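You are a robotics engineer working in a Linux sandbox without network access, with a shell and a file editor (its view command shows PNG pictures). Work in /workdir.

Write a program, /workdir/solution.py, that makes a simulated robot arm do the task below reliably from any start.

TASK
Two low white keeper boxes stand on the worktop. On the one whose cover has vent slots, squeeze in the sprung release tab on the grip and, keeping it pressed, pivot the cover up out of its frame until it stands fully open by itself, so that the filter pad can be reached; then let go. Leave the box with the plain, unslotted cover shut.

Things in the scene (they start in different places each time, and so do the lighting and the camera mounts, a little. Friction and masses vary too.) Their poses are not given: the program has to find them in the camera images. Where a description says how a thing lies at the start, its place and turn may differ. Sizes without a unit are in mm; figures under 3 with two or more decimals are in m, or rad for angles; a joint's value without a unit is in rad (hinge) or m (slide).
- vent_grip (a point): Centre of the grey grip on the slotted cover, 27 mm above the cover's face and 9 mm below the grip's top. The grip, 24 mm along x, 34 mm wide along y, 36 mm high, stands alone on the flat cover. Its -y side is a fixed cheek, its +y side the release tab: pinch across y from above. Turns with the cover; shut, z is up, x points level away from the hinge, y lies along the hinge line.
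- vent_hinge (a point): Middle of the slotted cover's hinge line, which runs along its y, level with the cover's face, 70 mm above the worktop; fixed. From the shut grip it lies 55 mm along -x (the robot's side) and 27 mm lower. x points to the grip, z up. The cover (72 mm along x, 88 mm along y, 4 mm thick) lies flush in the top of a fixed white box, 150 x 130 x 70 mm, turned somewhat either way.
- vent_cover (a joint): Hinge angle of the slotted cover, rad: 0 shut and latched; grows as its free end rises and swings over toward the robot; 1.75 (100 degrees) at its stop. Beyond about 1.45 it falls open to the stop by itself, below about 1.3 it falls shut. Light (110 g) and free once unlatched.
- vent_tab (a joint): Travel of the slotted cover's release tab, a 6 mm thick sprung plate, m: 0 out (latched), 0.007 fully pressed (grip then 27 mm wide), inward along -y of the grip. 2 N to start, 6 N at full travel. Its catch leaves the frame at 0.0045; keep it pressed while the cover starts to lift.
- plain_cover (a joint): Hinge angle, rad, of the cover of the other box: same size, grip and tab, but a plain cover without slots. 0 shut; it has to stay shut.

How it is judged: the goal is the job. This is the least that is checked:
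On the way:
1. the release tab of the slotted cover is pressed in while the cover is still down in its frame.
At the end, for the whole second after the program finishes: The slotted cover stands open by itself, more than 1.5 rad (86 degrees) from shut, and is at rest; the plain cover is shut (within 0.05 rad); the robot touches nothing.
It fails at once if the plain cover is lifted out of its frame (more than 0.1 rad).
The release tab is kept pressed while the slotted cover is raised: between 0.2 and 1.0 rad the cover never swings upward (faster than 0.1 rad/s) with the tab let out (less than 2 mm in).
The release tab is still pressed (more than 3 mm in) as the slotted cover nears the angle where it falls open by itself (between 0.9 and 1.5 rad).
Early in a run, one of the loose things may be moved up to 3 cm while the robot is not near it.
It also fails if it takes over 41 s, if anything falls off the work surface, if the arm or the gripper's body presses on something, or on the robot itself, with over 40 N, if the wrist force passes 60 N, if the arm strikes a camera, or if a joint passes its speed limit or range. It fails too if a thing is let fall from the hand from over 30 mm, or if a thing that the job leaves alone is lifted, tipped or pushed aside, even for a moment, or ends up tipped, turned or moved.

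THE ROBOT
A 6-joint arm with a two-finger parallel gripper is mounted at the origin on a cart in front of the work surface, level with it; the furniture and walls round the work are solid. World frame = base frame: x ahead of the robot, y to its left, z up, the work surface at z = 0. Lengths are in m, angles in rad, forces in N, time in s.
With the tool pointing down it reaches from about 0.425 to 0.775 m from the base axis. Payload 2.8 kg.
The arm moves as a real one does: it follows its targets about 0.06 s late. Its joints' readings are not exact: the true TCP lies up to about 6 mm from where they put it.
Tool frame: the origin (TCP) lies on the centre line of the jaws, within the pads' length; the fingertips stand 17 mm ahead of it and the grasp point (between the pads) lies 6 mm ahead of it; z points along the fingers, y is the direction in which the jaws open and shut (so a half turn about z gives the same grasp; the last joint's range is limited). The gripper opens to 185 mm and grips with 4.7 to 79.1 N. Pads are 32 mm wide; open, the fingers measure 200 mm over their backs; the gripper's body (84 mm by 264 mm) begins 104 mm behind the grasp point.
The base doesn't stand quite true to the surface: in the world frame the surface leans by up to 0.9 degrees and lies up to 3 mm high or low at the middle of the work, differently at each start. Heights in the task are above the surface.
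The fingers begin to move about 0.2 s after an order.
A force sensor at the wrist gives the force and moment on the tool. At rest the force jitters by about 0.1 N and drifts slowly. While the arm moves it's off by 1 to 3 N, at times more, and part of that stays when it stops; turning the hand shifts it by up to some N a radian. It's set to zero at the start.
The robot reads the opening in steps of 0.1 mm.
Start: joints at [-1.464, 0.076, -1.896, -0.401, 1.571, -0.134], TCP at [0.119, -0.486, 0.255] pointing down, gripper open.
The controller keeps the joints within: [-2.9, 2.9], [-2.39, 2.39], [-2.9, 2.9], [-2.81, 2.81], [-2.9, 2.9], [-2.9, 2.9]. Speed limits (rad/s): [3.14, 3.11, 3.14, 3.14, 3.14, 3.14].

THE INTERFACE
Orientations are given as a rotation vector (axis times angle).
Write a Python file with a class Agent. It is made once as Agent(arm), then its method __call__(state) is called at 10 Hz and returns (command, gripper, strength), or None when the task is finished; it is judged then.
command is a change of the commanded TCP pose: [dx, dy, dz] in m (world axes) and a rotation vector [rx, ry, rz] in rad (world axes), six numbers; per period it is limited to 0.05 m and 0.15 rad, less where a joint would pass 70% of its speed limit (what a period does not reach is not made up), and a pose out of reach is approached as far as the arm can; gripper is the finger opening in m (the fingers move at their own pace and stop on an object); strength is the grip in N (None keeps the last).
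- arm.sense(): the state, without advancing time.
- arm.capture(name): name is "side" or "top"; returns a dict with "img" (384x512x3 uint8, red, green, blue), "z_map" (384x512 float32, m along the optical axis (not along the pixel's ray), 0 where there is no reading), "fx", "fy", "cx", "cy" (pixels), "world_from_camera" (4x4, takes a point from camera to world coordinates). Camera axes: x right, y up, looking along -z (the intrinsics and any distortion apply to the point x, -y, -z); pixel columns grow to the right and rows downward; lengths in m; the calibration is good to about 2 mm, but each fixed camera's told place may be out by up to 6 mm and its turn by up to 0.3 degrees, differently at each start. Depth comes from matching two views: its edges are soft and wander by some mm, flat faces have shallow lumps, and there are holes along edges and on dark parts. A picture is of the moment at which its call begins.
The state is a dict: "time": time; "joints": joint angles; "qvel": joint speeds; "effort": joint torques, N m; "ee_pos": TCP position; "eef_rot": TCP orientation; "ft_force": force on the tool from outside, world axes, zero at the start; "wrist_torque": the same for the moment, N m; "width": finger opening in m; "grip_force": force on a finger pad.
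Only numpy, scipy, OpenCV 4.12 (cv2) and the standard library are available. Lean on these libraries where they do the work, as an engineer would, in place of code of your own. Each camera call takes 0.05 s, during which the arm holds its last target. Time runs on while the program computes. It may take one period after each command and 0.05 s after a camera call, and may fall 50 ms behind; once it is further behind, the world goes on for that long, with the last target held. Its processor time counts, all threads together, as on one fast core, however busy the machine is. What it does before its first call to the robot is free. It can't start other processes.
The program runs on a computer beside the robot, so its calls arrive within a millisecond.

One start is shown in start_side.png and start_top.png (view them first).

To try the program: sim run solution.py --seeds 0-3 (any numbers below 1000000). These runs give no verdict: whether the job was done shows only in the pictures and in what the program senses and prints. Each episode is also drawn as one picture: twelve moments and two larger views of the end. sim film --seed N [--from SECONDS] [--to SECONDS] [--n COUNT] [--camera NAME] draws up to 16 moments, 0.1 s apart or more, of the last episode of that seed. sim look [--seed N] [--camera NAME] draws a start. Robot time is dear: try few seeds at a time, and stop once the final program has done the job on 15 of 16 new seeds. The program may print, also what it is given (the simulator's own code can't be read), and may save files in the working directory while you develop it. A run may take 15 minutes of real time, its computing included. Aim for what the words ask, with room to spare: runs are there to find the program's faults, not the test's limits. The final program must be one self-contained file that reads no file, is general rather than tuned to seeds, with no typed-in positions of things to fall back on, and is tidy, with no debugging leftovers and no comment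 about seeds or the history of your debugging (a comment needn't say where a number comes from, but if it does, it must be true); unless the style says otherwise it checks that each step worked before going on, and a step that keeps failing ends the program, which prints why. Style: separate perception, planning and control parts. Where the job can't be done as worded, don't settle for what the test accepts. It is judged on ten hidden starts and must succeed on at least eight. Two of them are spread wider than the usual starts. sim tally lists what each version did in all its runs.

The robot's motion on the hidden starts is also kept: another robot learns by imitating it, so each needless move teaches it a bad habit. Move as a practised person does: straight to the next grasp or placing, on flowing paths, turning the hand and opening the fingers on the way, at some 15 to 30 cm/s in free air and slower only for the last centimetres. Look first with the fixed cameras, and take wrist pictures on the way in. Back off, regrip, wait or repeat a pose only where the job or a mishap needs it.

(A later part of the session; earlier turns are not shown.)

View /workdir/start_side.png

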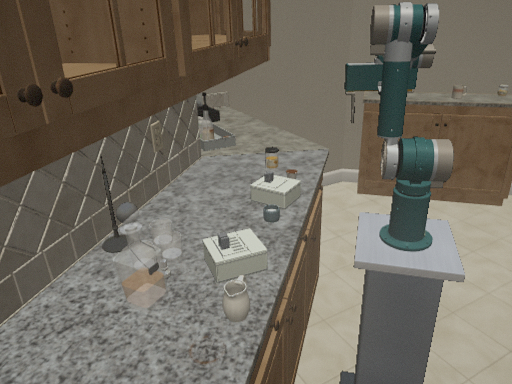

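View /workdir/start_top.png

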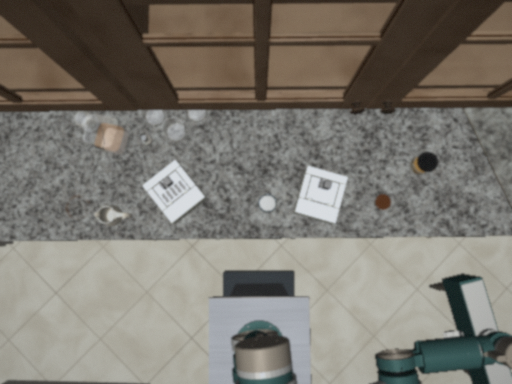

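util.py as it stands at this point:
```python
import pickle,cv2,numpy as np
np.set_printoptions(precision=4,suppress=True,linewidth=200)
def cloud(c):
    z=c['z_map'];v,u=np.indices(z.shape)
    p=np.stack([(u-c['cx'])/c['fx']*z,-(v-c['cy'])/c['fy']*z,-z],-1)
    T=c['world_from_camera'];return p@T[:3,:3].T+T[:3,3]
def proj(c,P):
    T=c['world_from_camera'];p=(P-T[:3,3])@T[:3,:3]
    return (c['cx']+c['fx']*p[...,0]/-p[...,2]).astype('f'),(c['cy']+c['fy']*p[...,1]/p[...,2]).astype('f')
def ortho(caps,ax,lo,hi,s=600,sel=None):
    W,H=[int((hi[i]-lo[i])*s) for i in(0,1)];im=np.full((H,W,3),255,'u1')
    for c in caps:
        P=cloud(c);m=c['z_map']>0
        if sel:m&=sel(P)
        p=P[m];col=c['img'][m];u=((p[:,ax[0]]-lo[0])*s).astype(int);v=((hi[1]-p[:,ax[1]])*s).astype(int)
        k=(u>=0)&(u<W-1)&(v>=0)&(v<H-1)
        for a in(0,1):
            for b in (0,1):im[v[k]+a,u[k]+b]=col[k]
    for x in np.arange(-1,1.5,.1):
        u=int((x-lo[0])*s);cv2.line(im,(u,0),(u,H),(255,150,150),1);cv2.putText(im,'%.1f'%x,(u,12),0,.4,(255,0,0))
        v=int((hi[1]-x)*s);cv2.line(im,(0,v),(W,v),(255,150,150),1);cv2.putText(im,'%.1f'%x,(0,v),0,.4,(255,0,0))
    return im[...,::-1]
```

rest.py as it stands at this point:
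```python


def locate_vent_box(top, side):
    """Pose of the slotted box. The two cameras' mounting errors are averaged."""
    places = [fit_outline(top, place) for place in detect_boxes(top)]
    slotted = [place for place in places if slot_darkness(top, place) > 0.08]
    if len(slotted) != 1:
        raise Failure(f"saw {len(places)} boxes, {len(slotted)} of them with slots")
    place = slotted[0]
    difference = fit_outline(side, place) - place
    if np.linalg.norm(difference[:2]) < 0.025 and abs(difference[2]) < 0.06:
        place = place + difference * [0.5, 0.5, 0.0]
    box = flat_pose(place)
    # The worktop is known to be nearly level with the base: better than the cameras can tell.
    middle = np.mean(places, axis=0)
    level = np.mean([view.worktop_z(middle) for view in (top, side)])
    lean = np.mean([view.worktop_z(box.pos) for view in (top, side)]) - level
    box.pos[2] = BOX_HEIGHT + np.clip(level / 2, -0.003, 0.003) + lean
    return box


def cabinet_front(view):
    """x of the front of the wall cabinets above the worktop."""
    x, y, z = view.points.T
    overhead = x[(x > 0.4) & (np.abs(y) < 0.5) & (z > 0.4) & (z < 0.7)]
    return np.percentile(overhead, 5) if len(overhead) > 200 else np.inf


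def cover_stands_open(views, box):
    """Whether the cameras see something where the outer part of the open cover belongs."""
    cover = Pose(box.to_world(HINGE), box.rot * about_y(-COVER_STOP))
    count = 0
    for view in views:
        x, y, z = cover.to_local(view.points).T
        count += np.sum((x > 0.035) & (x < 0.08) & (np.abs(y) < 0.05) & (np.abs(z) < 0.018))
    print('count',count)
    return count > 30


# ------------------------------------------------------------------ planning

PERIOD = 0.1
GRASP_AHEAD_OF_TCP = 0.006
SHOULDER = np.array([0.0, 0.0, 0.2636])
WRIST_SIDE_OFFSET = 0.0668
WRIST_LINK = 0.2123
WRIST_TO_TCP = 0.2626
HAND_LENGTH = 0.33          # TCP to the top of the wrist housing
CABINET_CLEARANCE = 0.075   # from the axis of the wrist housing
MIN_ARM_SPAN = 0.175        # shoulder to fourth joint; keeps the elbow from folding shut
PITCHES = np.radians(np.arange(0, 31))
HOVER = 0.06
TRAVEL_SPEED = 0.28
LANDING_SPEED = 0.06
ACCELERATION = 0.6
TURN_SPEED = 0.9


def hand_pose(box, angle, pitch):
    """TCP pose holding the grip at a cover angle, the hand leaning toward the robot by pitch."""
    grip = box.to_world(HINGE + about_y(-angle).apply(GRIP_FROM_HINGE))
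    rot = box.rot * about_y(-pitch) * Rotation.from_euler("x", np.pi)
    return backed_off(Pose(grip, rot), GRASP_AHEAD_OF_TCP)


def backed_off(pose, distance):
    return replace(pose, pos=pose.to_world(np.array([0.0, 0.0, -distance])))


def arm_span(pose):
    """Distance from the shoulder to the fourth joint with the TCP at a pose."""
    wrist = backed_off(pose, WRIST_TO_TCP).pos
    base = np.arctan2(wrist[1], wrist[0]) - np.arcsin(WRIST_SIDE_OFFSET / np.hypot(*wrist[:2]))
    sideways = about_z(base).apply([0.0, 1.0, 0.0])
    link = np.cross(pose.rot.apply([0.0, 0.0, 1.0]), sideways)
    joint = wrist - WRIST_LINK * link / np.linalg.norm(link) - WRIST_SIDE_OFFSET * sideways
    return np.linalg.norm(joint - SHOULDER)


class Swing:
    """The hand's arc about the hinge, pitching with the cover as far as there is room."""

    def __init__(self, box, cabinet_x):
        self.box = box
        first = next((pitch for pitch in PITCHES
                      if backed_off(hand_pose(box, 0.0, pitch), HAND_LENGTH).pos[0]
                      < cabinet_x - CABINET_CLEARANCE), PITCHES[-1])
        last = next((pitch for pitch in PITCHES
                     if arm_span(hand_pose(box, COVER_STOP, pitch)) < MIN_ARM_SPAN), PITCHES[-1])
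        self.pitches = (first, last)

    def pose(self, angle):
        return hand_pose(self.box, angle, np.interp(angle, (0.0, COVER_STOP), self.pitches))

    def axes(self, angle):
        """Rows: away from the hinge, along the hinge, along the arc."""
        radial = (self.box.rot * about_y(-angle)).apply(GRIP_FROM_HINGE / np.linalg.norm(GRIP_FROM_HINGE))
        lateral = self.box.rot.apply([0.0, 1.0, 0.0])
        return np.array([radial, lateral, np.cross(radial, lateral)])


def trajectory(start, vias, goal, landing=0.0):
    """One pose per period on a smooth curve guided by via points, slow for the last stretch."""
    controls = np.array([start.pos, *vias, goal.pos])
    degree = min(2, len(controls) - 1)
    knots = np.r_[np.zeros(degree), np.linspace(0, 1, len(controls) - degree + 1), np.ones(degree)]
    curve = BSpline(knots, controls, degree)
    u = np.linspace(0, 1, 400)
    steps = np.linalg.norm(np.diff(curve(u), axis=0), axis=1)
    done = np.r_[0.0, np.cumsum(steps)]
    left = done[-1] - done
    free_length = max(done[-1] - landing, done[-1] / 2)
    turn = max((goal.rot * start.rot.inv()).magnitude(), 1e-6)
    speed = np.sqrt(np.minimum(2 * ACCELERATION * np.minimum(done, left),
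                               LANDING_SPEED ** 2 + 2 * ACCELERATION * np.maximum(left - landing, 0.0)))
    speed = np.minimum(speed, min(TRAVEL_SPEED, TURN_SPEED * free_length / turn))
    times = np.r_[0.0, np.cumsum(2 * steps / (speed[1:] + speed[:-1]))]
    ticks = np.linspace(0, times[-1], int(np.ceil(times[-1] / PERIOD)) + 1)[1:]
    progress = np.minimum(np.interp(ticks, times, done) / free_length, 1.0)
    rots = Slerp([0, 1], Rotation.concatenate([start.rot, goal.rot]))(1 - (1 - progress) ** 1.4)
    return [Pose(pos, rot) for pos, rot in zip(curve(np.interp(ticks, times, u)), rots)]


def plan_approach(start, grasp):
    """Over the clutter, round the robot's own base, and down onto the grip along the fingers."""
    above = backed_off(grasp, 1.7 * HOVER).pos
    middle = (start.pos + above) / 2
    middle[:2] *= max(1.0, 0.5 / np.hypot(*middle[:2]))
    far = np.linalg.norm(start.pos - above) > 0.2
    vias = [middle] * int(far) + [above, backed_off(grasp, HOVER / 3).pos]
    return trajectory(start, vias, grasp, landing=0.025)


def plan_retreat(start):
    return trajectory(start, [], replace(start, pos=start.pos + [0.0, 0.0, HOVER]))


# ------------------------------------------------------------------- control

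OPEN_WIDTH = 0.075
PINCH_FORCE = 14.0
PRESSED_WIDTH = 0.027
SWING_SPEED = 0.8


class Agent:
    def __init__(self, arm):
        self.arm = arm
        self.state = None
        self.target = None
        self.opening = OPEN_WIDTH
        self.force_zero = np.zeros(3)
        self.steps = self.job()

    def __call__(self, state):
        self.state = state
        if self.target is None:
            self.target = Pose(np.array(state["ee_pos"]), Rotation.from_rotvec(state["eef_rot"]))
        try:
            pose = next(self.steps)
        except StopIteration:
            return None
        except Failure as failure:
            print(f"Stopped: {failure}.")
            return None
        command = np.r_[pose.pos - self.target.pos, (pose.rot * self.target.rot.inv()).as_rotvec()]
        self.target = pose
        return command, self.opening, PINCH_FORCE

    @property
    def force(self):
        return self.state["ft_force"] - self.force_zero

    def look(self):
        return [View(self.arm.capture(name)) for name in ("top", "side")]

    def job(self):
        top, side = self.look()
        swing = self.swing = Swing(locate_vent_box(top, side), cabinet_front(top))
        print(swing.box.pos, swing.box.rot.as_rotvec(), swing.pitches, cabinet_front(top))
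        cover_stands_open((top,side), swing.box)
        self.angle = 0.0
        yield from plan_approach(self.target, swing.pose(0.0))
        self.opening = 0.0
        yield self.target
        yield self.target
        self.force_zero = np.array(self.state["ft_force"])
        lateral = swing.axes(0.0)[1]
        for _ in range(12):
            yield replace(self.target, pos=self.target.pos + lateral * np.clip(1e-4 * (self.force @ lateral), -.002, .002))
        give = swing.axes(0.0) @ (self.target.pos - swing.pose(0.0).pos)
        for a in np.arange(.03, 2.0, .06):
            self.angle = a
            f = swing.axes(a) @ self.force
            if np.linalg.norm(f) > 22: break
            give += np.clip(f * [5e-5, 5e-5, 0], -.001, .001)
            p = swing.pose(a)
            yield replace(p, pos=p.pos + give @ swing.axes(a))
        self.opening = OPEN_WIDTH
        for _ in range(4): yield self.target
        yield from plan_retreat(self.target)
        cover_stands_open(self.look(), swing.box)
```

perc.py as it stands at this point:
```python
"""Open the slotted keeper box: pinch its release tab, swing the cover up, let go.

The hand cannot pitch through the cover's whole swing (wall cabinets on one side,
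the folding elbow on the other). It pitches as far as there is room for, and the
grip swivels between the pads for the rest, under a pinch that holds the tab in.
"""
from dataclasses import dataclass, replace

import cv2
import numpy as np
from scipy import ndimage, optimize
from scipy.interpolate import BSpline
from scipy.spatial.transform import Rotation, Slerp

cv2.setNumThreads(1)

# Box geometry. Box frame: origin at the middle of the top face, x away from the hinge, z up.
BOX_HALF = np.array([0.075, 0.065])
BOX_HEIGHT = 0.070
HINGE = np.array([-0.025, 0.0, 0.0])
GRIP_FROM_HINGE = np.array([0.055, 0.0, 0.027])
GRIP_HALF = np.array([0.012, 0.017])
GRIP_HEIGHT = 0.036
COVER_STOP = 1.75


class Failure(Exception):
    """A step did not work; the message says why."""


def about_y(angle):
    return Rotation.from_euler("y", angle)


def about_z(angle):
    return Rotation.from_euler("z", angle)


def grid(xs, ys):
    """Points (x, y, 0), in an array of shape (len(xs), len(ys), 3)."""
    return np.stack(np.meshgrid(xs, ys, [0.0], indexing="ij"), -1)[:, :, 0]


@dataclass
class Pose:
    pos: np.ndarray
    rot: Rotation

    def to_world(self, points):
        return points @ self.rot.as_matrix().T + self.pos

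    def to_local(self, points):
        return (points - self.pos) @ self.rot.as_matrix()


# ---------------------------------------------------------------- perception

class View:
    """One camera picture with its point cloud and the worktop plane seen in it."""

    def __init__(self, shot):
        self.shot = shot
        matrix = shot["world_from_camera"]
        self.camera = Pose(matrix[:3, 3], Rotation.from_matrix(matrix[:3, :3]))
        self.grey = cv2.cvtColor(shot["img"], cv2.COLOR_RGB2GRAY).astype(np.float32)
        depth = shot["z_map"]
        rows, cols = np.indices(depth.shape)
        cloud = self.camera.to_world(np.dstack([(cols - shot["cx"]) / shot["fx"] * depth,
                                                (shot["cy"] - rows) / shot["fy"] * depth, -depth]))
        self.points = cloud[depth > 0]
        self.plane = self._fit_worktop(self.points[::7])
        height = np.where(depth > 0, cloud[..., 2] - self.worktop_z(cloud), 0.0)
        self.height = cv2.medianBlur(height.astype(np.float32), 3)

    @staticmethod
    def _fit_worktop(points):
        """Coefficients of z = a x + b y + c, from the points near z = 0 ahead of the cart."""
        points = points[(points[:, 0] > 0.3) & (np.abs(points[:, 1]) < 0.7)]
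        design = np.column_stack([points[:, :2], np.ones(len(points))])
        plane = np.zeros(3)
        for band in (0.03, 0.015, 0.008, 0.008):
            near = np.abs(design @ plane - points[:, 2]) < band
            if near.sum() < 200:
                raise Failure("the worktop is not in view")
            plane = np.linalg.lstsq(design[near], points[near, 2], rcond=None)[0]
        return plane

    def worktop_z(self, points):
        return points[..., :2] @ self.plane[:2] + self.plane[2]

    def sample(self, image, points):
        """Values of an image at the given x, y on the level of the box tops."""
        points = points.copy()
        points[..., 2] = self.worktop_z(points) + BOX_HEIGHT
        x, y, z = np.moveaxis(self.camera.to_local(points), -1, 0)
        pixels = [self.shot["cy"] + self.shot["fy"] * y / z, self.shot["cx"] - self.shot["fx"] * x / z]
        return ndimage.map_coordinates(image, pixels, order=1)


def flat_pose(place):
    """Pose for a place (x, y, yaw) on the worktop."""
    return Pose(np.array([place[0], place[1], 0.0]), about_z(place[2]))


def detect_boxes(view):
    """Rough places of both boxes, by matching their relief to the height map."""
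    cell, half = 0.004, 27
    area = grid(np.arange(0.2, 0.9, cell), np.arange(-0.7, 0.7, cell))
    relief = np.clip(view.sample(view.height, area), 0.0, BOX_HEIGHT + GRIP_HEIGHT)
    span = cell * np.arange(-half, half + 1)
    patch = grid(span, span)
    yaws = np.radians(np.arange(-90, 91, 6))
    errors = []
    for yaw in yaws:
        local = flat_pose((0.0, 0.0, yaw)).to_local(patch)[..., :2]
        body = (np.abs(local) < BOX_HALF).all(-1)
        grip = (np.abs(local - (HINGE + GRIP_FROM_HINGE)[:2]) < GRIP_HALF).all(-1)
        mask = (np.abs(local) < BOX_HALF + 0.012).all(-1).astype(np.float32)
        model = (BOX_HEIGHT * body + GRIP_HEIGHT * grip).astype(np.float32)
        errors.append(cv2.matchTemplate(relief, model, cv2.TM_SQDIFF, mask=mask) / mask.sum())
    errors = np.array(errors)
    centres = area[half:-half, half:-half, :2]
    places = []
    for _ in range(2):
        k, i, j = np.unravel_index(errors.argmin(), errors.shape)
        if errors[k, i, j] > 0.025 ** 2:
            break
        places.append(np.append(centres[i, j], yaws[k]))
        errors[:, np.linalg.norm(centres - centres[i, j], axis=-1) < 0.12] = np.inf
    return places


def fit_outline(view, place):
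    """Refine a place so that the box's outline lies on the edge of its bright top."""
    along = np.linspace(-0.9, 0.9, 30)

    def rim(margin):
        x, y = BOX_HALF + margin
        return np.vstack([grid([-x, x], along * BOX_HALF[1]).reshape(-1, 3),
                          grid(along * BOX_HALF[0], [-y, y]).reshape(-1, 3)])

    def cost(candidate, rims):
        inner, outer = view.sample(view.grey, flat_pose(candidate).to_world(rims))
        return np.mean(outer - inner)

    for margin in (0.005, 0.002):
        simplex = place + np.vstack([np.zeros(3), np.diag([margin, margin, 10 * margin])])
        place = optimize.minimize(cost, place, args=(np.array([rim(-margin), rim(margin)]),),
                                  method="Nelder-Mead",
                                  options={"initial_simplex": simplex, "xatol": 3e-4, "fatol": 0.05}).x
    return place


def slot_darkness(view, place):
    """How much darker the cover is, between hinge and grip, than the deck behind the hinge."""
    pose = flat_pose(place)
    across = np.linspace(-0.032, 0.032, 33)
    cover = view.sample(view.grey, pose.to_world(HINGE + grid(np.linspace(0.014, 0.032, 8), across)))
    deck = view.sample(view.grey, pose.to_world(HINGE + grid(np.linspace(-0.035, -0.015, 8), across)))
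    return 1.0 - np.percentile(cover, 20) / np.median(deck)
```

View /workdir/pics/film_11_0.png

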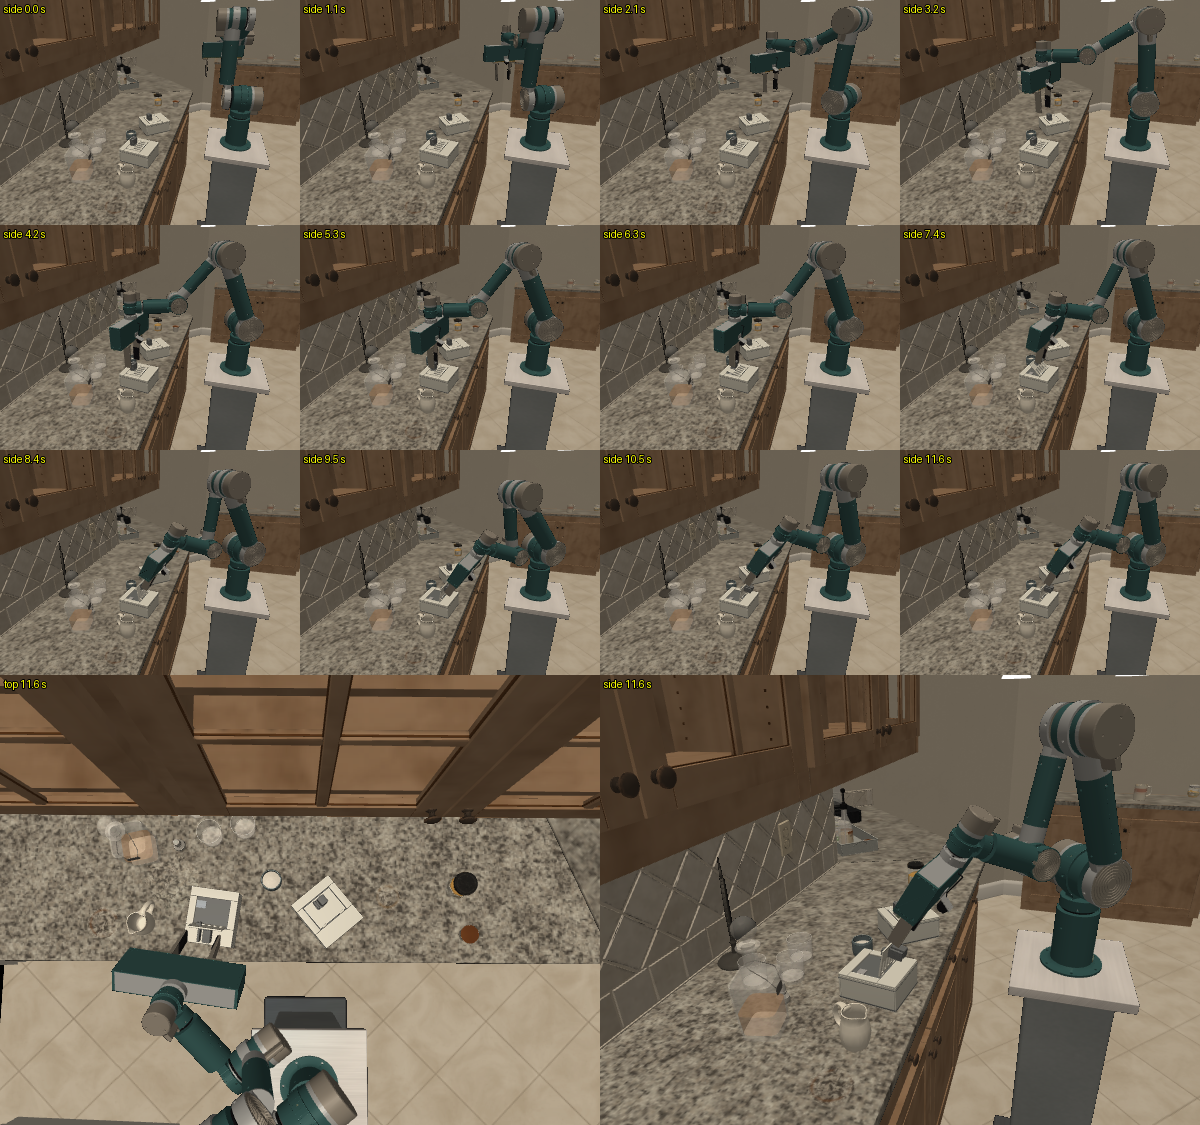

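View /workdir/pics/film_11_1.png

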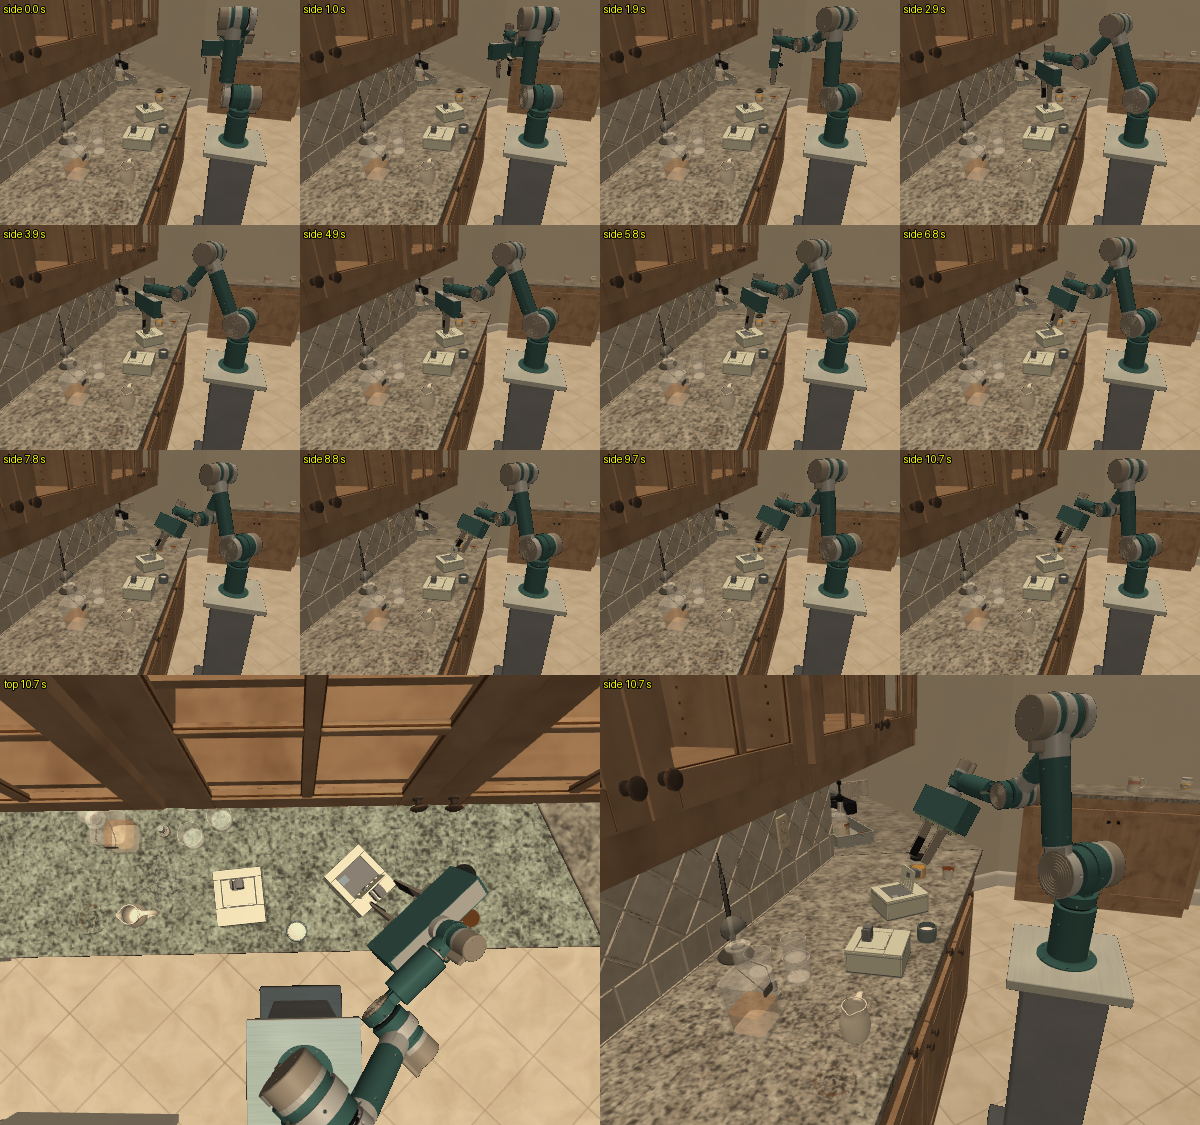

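```bash
cd /workdir; python3 - <<'E'
s=open('perc.py').read()+open('rest.py').read()
s=s[:s.index('# ------------------------------------------------------------------- control')]
s=s.replace("    print('count',count)\n","")
s=s.replace("COVER_STOP = 1.75\n","TAB_TRAVEL = 0.007\nPRESSED_WIDTH = 2 * GRIP_HALF[1] - TAB_TRAVEL\nCOVER_STOP = 1.75\n")
s=s.replace('''holding the grip at a cover angle, the hand leaning toward the robot by pitch."""
    grip = box.to_world(HINGE + about_y(-angle).apply(GRIP_FROM_HINGE))''','''on the pressed grip at a cover angle, the hand leaning toward the robot by pitch."""
    grip = box.to_world(HINGE + about_y(-angle).apply(GRIP_FROM_HINGE) - [0.0, TAB_TRAVEL / 2, 0.0])''')
s=s.replace("HOVER = 0.06\n","HOVER = 0.10\nRETREAT = 0.07\nSWEEP_RADIUS = 0.5\n").replace("1.7 * HOVER","HOVER").replace("HOVER / 3","HOVER / 4").replace("[0.0, 0.0, HOVER]","[0.0, 0.0, RETREAT]")
a=s.index("def plan_approach");b=s.index("def plan_retreat")
s=s[:a]+'''def sweep_via(a, b):
    """Via point that leads a move from a to b round the robot's own base."""
    middle = (a + b) / 2
    middle[:2] *= max(1.0, SWEEP_RADIUS / np.hypot(*middle[:2]))
    return middle


def plan_approach(start, grasp):
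    """Over the clutter and down onto the grip along the fingers."""
    above = backed_off(grasp, HOVER).pos
    vias = [sweep_via(start.pos, above), above, backed_off(grasp, HOVER / 4).pos]
    return trajectory(start, vias, grasp, landing=0.025)


def plan_return(start, home):
    return trajectory(start, [sweep_via(start.pos, home.pos)], home)


'''+s[b:]
s+='''# ------------------------------------------------------------------- control

OPEN_WIDTH = 0.08
CLEAR_WIDTH = 0.065         # above this the pads are clear of the grip
RELEASED_WIDTH = 0.05
WIDTH_TOLERANCE = 0.001
EMPTY_WIDTH = 0.023
PINCH_FORCE = 14.0          # twice what the tab needs, yet light enough for the grip to swivel
ONE_SIDED_FORCE = 8.0       # more than the tab's spring: a pad has met something rigid
BUMP_FORCE = 15.0
JAM_FORCE = 35.0
STOP_FORCE = 4.5            # rise in resistance that marks the cover's stop
COMPLIANCE = np.array([6e-5, 6e-5, 0.0])    # m per N and period, along Swing.axes
SWING_SPEEDS = ([0.0, 0.15, 1.5, 1.7], [0.35, 0.8, 0.8, 0.35])  # angles, and rad/s at them
STOP_WINDOW = (1.6, 2.15)   # commanded angles between which the stop is expected
ATTEMPTS = 2


class Agent:
    """Runs the job as a generator that yields one TCP target per period."""

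    def __init__(self, arm):
        self.arm = arm
        self.state = None
        self.target = None
        self.opening = OPEN_WIDTH
        self.force_zero = np.zeros(3)
        self.steps = self.job()

    def __call__(self, state):
        self.state = state
        if self.target is None:
            self.target = Pose(np.array(state["ee_pos"]), Rotation.from_rotvec(state["eef_rot"]))
        try:
            pose = next(self.steps)
        except StopIteration:
            print("The slotted cover stands open.")
            return None
        except Failure as failure:
            print(f"Giving up: {failure}.")
            return None
        command = np.r_[pose.pos - self.target.pos, (pose.rot * self.target.rot.inv()).as_rotvec()]
        self.target = pose
        return command, self.opening, PINCH_FORCE

    @property
    def force(self):
        return self.state["ft_force"] - self.force_zero

    @property
    def tab_pressed(self):
        return abs(self.state["width"] - PRESSED_WIDTH) < WIDTH_TOLERANCE

    def look(self):
        return [View(self.arm.capture(name)) for name in ("top", "side")]

    def job(self):
        home = self.target
        for attempt in range(1, ATTEMPTS + 1):
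            swing = self.survey()
            reason = "the cover is not seen standing open"
            try:
                yield from self.approach(swing)
                yield from self.pinch(swing)
                yield from self.raise_cover(swing)
            except Failure as failure:
                reason = str(failure)
                print(f"Letting go: {reason}.")
            yield from self.let_go()
            if cover_stands_open(self.look(), swing.box):
                return
            if attempt == ATTEMPTS:
                raise Failure(reason)
            print("The cover is not open; clearing the view to try again.")
            yield from plan_return(self.target, home)

    def survey(self, pictures=3):
        """Find the slotted box and plan its swing, taking new pictures if it is not found."""
        try:
            top, side = self.look()
            return Swing(locate_vent_box(top, side), cabinet_front(top))
        except Failure:
            if pictures == 1:
                raise
            return self.survey(pictures - 1)

    def approach(self, swing):
        path = plan_approach(self.target, swing.pose(0.0))
        for index, pose in enumerate(path):
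            if np.linalg.norm(self.force) > BUMP_FORCE:
                raise Failure("the hand met something on its way to the grip")
            if index >= len(path) - 2:      # the fingers start two periods after the order
                self.opening = 0.0
            yield pose

    def pinch(self, swing):
        """Close on the grip. The box is fixed, so the hand shifts to centre itself on it."""
        lateral = swing.axes(0.0)[1]
        for _ in range(25):
            width = self.state["width"]
            if width > CLEAR_WIDTH:
                self.force_zero = np.array(self.state["ft_force"])
            if width < EMPTY_WIDTH:
                raise Failure("the fingers missed the grip")
            push = self.force @ lateral
            shift = 0.0
            if abs(push) > ONE_SIDED_FORCE:
                deflection = (self.state["ee_pos"] - self.target.pos) @ lateral
                off_centre = np.sign(push) * deflection + (width - PRESSED_WIDTH) / 2
                shift = np.sign(push) * np.clip(off_centre, 0.0004, 0.005)
            elif self.tab_pressed and self.state["grip_force"] > 0.7 * PINCH_FORCE:
                return
            yield replace(self.target, pos=self.target.pos + shift * lateral)
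        raise Failure("the release tab could not be pressed in")

    def raise_cover(self, swing):
        """Follow the arc, giving way to forces across it, until the cover meets its stop."""
        angle, waited, resistances = 0.0, 0, []
        give = swing.axes(0.0) @ (self.target.pos - swing.pose(0.0).pos)
        previous = self.target
        while angle < STOP_WINDOW[1]:
            force = swing.axes(angle) @ self.force
            resistances.append(-force[2])
            if self.state["width"] < EMPTY_WIDTH:
                raise Failure("the grip slipped out of the fingers")
            if angle > STOP_WINDOW[0] and resistances[-1] > np.median(resistances) + STOP_FORCE:
                yield previous      # takes the load off the stop
                return
            if np.linalg.norm(force) > JAM_FORCE:
                raise Failure("the cover is jammed")
            if self.tab_pressed:
                angle += PERIOD * np.interp(angle, *SWING_SPEEDS)
            else:
                waited += 1
                if waited > 20:
                    raise Failure("the release tab does not stay pressed")
            give += COMPLIANCE * force
            previous, pose = self.target, swing.pose(angle)
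            yield replace(pose, pos=pose.pos + give @ swing.axes(angle))
        raise Failure("the cover's stop was not felt")

    def let_go(self):
        self.opening = OPEN_WIDTH
        for _ in range(15):
            if self.state["width"] > RELEASED_WIDTH:
                yield from plan_retreat(self.target)
                return
            yield self.target
        raise Failure("the fingers do not open")
'''
open('solution.py','w').write(s)
E
cat > logtail.py <<'E'

import pickle
_Base=Agent
np.set_printoptions(precision=2,suppress=True,linewidth=200,floatmode='fixed')
class Agent(_Base):
    rows=None
    def look(s):
        v=super().look(); s.shots.append([x.shot for x in v]); return v
    def __call__(s,st):
        if s.rows is None: s.rows=[];s.shots=[]
        g=s.steps.gi_yieldfrom
        if hasattr(g,'gi_frame'):
            s.sw=s.steps.gi_frame.f_locals['swing'];a=g.gi_frame.f_locals.get('angle',s.rows[-1][2] if g.__name__=='let_go' else 0.)
            A=s.sw.axes(a)
            s.rows.append((g.__name__,st['time'],a,st['width']*1e3,A@(st['ft_force']-s.force_zero),1e3*A@(st['ee_pos']-s.sw.pose(a).pos),st['joints']))
        r=super().__call__(st)
        if r is None and s.rows:
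            b=s.sw.box;k='%d_%d'%(b.pos[0]*1e3,b.pos[1]*1e3)
            print(k,'yaw %.2f'%b.rot.as_rotvec()[2],'pitch',np.degrees(s.sw.pitches),'q3 %.2f'%min(x[6][2] for x in s.rows))
            for n in('approach','pinch','raise_cover','let_go'):
                R=[x for x in s.rows if x[0]==n]
                if R:print(n,'n',len(R),'a %.2f w %.1f-%.1f'%(R[-1][2],min(x[3] for x in R),max(x[3] for x in R)),'Fmax',np.abs([x[4] for x in R]).max(0),'off',R[-1][5])
            pickle.dump((s.rows,s.shots,b.pos,b.rot.as_rotvec()),open(f'/workdir/data/run_{k}.pkl','wb'))
        return r
E
cat > chk.py <<'E'
from util import *
from solution import *
rng=np.random.default_rng(0);out=[]
home=Pose(np.array([.119,-.485,.255]),Rotation.from_rotvec([-2.471,1.9377,0.002]))
body=np.array([[x,y,z] for x in(-.042,.042) for y in np.linspace(-.132,.132,7) for z in(-.098,-.15,-.215)])
def cab(p):  # valance, doors, knob band
    return min(np.hypot(np.maximum(x-p[...,0],0),np.maximum(z-p[...,2],0)).min() for x,z in((.62,.445),(.605,.52),(.578,.55)))
for i in range(300):
    b=flat_pose([rng.uniform(.41,.57),rng.uniform(-.33,.33),rng.uniform(-.95,.95)]);b.pos[2]=.07
    sw=Swing(b,.609);ap=plan_approach(home,sw.pose(0));arc=[sw.pose(a) for a in np.arange(0,2.01,.1)]
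    P=ap+arc+plan_retreat(arc[-1])
    low=min([p.pos[2]-.017 for p in ap if np.linalg.norm(p.pos[:2]-ap[-1].pos[:2])>.07])
    out.append([*b.pos[:2],b.rot.as_rotvec()[2],*np.degrees(sw.pitches),min(map(arm_span,ap)),min(map(arm_span,P[len(ap):])),min(cab(p.to_world(body)) for p in P),min(cab(p.to_world(np.array([[0,0,-.33],[0,0,-.27]])))-.035 for p in P),low])
out=np.array(out)
for c in range(5,10):print(c);print(out[np.argsort(out[:,c])[:4]])
E
python3 chk.py
```

```text
5
[[ 0.4119 -0.0112 -0.6028  0.      3.      0.241   0.16    0.0873  0.1158  0.1887]
 [ 0.41    0.0872 -0.3781  0.      4.      0.2473  0.1613  0.0948  0.1119  0.1876]
 [ 0.4116 -0.0891 -0.8006  0.      5.      0.2491  0.158   0.0813  0.1203  0.1911]
 [ 0.422   0.0337 -0.5855  0.      6.      0.2498  0.1601  0.0781  0.1053  0.1889]]
6
[[ 0.4115 -0.1368 -0.1886  0.      5.      0.267   0.1544  0.1209  0.1106  0.1924]
 [ 0.4272 -0.0316 -0.2001  0.      4.      0.2613  0.1545  0.1042  0.0958  0.189 ]
 [ 0.411   0.146   0.3355  0.      5.      0.2691  0.1545  0.1115  0.1056  0.1861]
 [ 0.4125 -0.0851 -0.3148  0.      3.      0.2547  0.1548  0.1076  0.111   0.1901]]
7
[[ 0.5584  0.3088 -0.9221 12.     30.      0.2806  0.4248  0.0072  0.0373  0.1837]
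 [ 0.5503  0.2605 -0.8583  9.     30.      0.2928  0.376   0.0081  0.033   0.1853]
 [ 0.5462  0.2568 -0.8065  8.     30.      0.2957  0.3589  0.0087  0.0327  0.1853]
 [ 0.5596  0.2085 -0.9448 12.     30.      0.289   0.3655  0.0098  0.0367  0.1844]]
8
[[ 0.5148  0.273  -0.826   0.     30.      0.3168  0.3551  0.0103  0.0231  0.1858]
 [ 0.5175  0.1719 -0.7413  1.     30.      0.3232  0.2658  0.0142  0.0253  0.1867]
 [ 0.5226  0.2119  0.9155  3.     30.      0.3137  0.195   0.0178  0.0263  0.1863]
 [ 0.5022  0.1949 -0.3196  0.     30.      0.3231  0.1944  0.0295  0.0265  0.1862]]
9
[[ 0.5655  0.2625  0.8753 15.     30.      0.2844  0.2455  0.0241  0.046   0.1765]
 [ 0.563   0.143   0.783  13.     30.      0.3     0.2125  0.0266  0.0439  0.1789]
 [ 0.5685 -0.1553  0.6283 13.     30.      0.3297  0.2805  0.037   0.0453  0.1824]
 [ 0.5633  0.281   0.4717 12.     30.      0.2823  0.233   0.0326  0.045   0.1826]]
```

```bash
cd /workdir; python3 - <<'E'
s=open('solution.py').read()
s=s.replace("HOVER = 0.10","HOVER = 0.07").replace("HOVER / 4","HOVER / 3").replace("SWEEP_RADIUS = 0.5\n","SWEEP_RADIUS = 0.48\n")
s=s.replace("    return middle\n","    middle[2] -= abs(a[2] - b[2]) / 4       # stay low, under the cabinets\n    return middle\n")
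open('solution.py','w').write(s)
E
python3 chk.py; cat solution.py logtail.py > dev.py; sim run dev.py --seeds 2-5
```

```text
5
[[ 0.4119 -0.0112 -0.6028  0.      3.      0.241   0.16    0.1029  0.1231  0.1585]
 [ 0.41    0.0872 -0.3781  0.      4.      0.2473  0.1613  0.1136  0.1199  0.1576]
 [ 0.4116 -0.0891 -0.8006  0.      5.      0.2491  0.158   0.0972  0.1273  0.1603]
 [ 0.422   0.0337 -0.5855  0.      6.      0.2498  0.1601  0.0954  0.1132  0.1586]]
6
[[ 0.4115 -0.1368 -0.1886  0.      5.      0.267   0.1544  0.1345  0.1179  0.1613]
 [ 0.4272 -0.0316 -0.2001  0.      4.      0.2613  0.1545  0.1189  0.1041  0.1587]
 [ 0.411   0.146   0.3355  0.      5.      0.2691  0.1545  0.1215  0.1147  0.1565]
 [ 0.4125 -0.0851 -0.3148  0.      3.      0.2547  0.1548  0.1217  0.1184  0.1596]]
7
[[ 0.5584  0.3088 -0.9221 12.     30.      0.255   0.4248  0.0413  0.0524  0.1544]
 [ 0.5503  0.2605 -0.8583  9.     30.      0.2665  0.376   0.0424  0.048   0.1556]
 [ 0.5462  0.2568 -0.8065  8.     30.      0.2692  0.3589  0.0432  0.0476  0.1557]
 [ 0.5596  0.2085 -0.9448 12.     30.      0.2618  0.3655  0.0434  0.0517  0.158 ]]
8
[[ 0.5148  0.273  -0.826   0.     30.      0.2914  0.3551  0.045   0.0399  0.1562]
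 [ 0.5175  0.1719 -0.7413  1.     30.      0.2963  0.2658  0.0481  0.0414  0.1569]
 [ 0.5226  0.2119  0.9155  3.     30.      0.2874  0.195   0.0493  0.0423  0.1558]
 [ 0.5151  0.1237  0.1639  2.     20.      0.2955  0.1619  0.0722  0.0424  0.1573]]
9
[[ 0.5655  0.2625  0.8753 15.     30.      0.256   0.2455  0.0537  0.056   0.1535]
 [ 0.5633  0.281   0.4717 12.     30.      0.2543  0.233   0.0575  0.0572  0.154 ]
 [ 0.5673  0.2225  0.5287 13.     30.      0.2576  0.2142  0.0572  0.0575  0.1543]
 [ 0.5482  0.3176  0.8687 10.     30.      0.2617  0.2479  0.05    0.0499  0.1543]]
seed 2: ran (9.97 s, 0.17 s of it while the program computed)
  peaks (forces smoothed over 0.04 s; joint_speed as a share of its limit): {'wrist_N': 33.14, 'joint_speed': 0.44}
  printed:
    The slotted cover stands open.
    440_170 yaw -0.19 pitch [ 0.00 14.00] q3 -2.72
    approach n 37 a 0.00 w 80.0-184.6 Fmax [1.42 1.61 1.97] off [0.19 0.62 2.23]
    pinch n 5 a 0.00 w 26.8-68.4 Fmax [13.38 24.71 29.50] off [-0.09 -6.28 -0.34]
    raise_cover n 30 a 1.90 w 26.7-26.9 Fmax [13.40  8.33 15.16] off [ 6.81 -7.47 -8.01]
    let_go n 11 a 1.90 w 26.9-80.0 Fmax [ 1.79  3.02 15.85] off [ 54.59  -8.82 -51.37]
seed 3: ran (9.58 s, 0.18 s of it while the program computed)
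  peaks (forces smoothed over 0.04 s; joint_speed as a share of its limit): {'wrist_N': 33.82, 'joint_speed': 0.46}
  printed:
    The slotted cover stands open.
    494_-111 yaw 0.18 pitch [ 1.00 20.00] q3 -2.73
    approach n 30 a 0.00 w 80.0-184.6 Fmax [1.74 1.54 1.50] off [0.98 0.76 1.75]
    pinch n 5 a 0.00 w 26.5-68.4 Fmax [ 6.82 21.20 20.91] off [ 0.04  4.38 -0.57]
    raise_cover n 33 a 2.01 w 26.6-26.7 Fmax [11.76  4.92 14.47] off [ 4.48  4.63 -8.79]
    let_go n 11 a 2.01 w 26.7-80.0 Fmax [ 5.87  4.51 14.46] off [ 47.37   6.04 -56.97]
seed 4: ran (10.17 s, 0.17 s of it while the program computed)
  peaks (forces smoothed over 0.04 s; joint_speed as a share of its limit): {'wrist_N': 15.73, 'joint_speed': 0.41}
  printed:
    The slotted cover stands open.
    497_126 yaw -0.07 pitch [ 0.00 19.00] q3 -2.68
    approach n 37 a 0.00 w 80.0-184.6 Fmax [2.63 1.89 2.35] off [0.40 0.66 2.06]
    pinch n 9 a 0.00 w 26.6-68.4 Fmax [ 6.63 14.54  3.04] off [-0.20  2.62  0.67]
    raise_cover n 28 a 1.83 w 26.7-27.0 Fmax [10.04  5.35 15.12] off [ 3.32  1.96 -6.46]
    let_go n 11 a 1.83 w 26.9-80.0 Fmax [ 1.78  2.78 15.17] off [ 54.27   1.74 -47.98]
seed 5: ran (9.47 s, 0.17 s of it while the program computed)
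  peaks (forces smoothed over 0.04 s; joint_speed as a share of its limit): {'wrist_N': 25.67, 'joint_speed': 0.38}
  printed:
    The slotted cover stands open.
    523_-189 yaw -0.09 pitch [ 4.00 30.00] q3 -2.69
    approach n 29 a 0.00 w 80.0-184.6 Fmax [1.19 1.67 1.41] off [0.93 0.89 1.70]
    pinch n 8 a 0.00 w 26.7-68.4 Fmax [ 2.04 13.16  8.94] off [ 0.11  2.46 -0.30]
    raise_cover n 30 a 1.90 w 26.8-27.0 Fmax [ 9.74  4.45 17.52] off [ 3.05  1.67 -5.85]
    let_go n 11 a 1.90 w 26.9-80.0 Fmax [13.64  7.21 20.56] off [ 51.82   2.30 -51.20]
seed 2 drawn, picture: /workdir/pics/film_15_2.png
seed 3 drawn, picture: /workdir/pics/film_15_3.png
seed 4 drawn, picture: /workdir/pics/film_15_4.png
seed 5 drawn, picture: /workdir/pics/film_15_5.png
4 run
```

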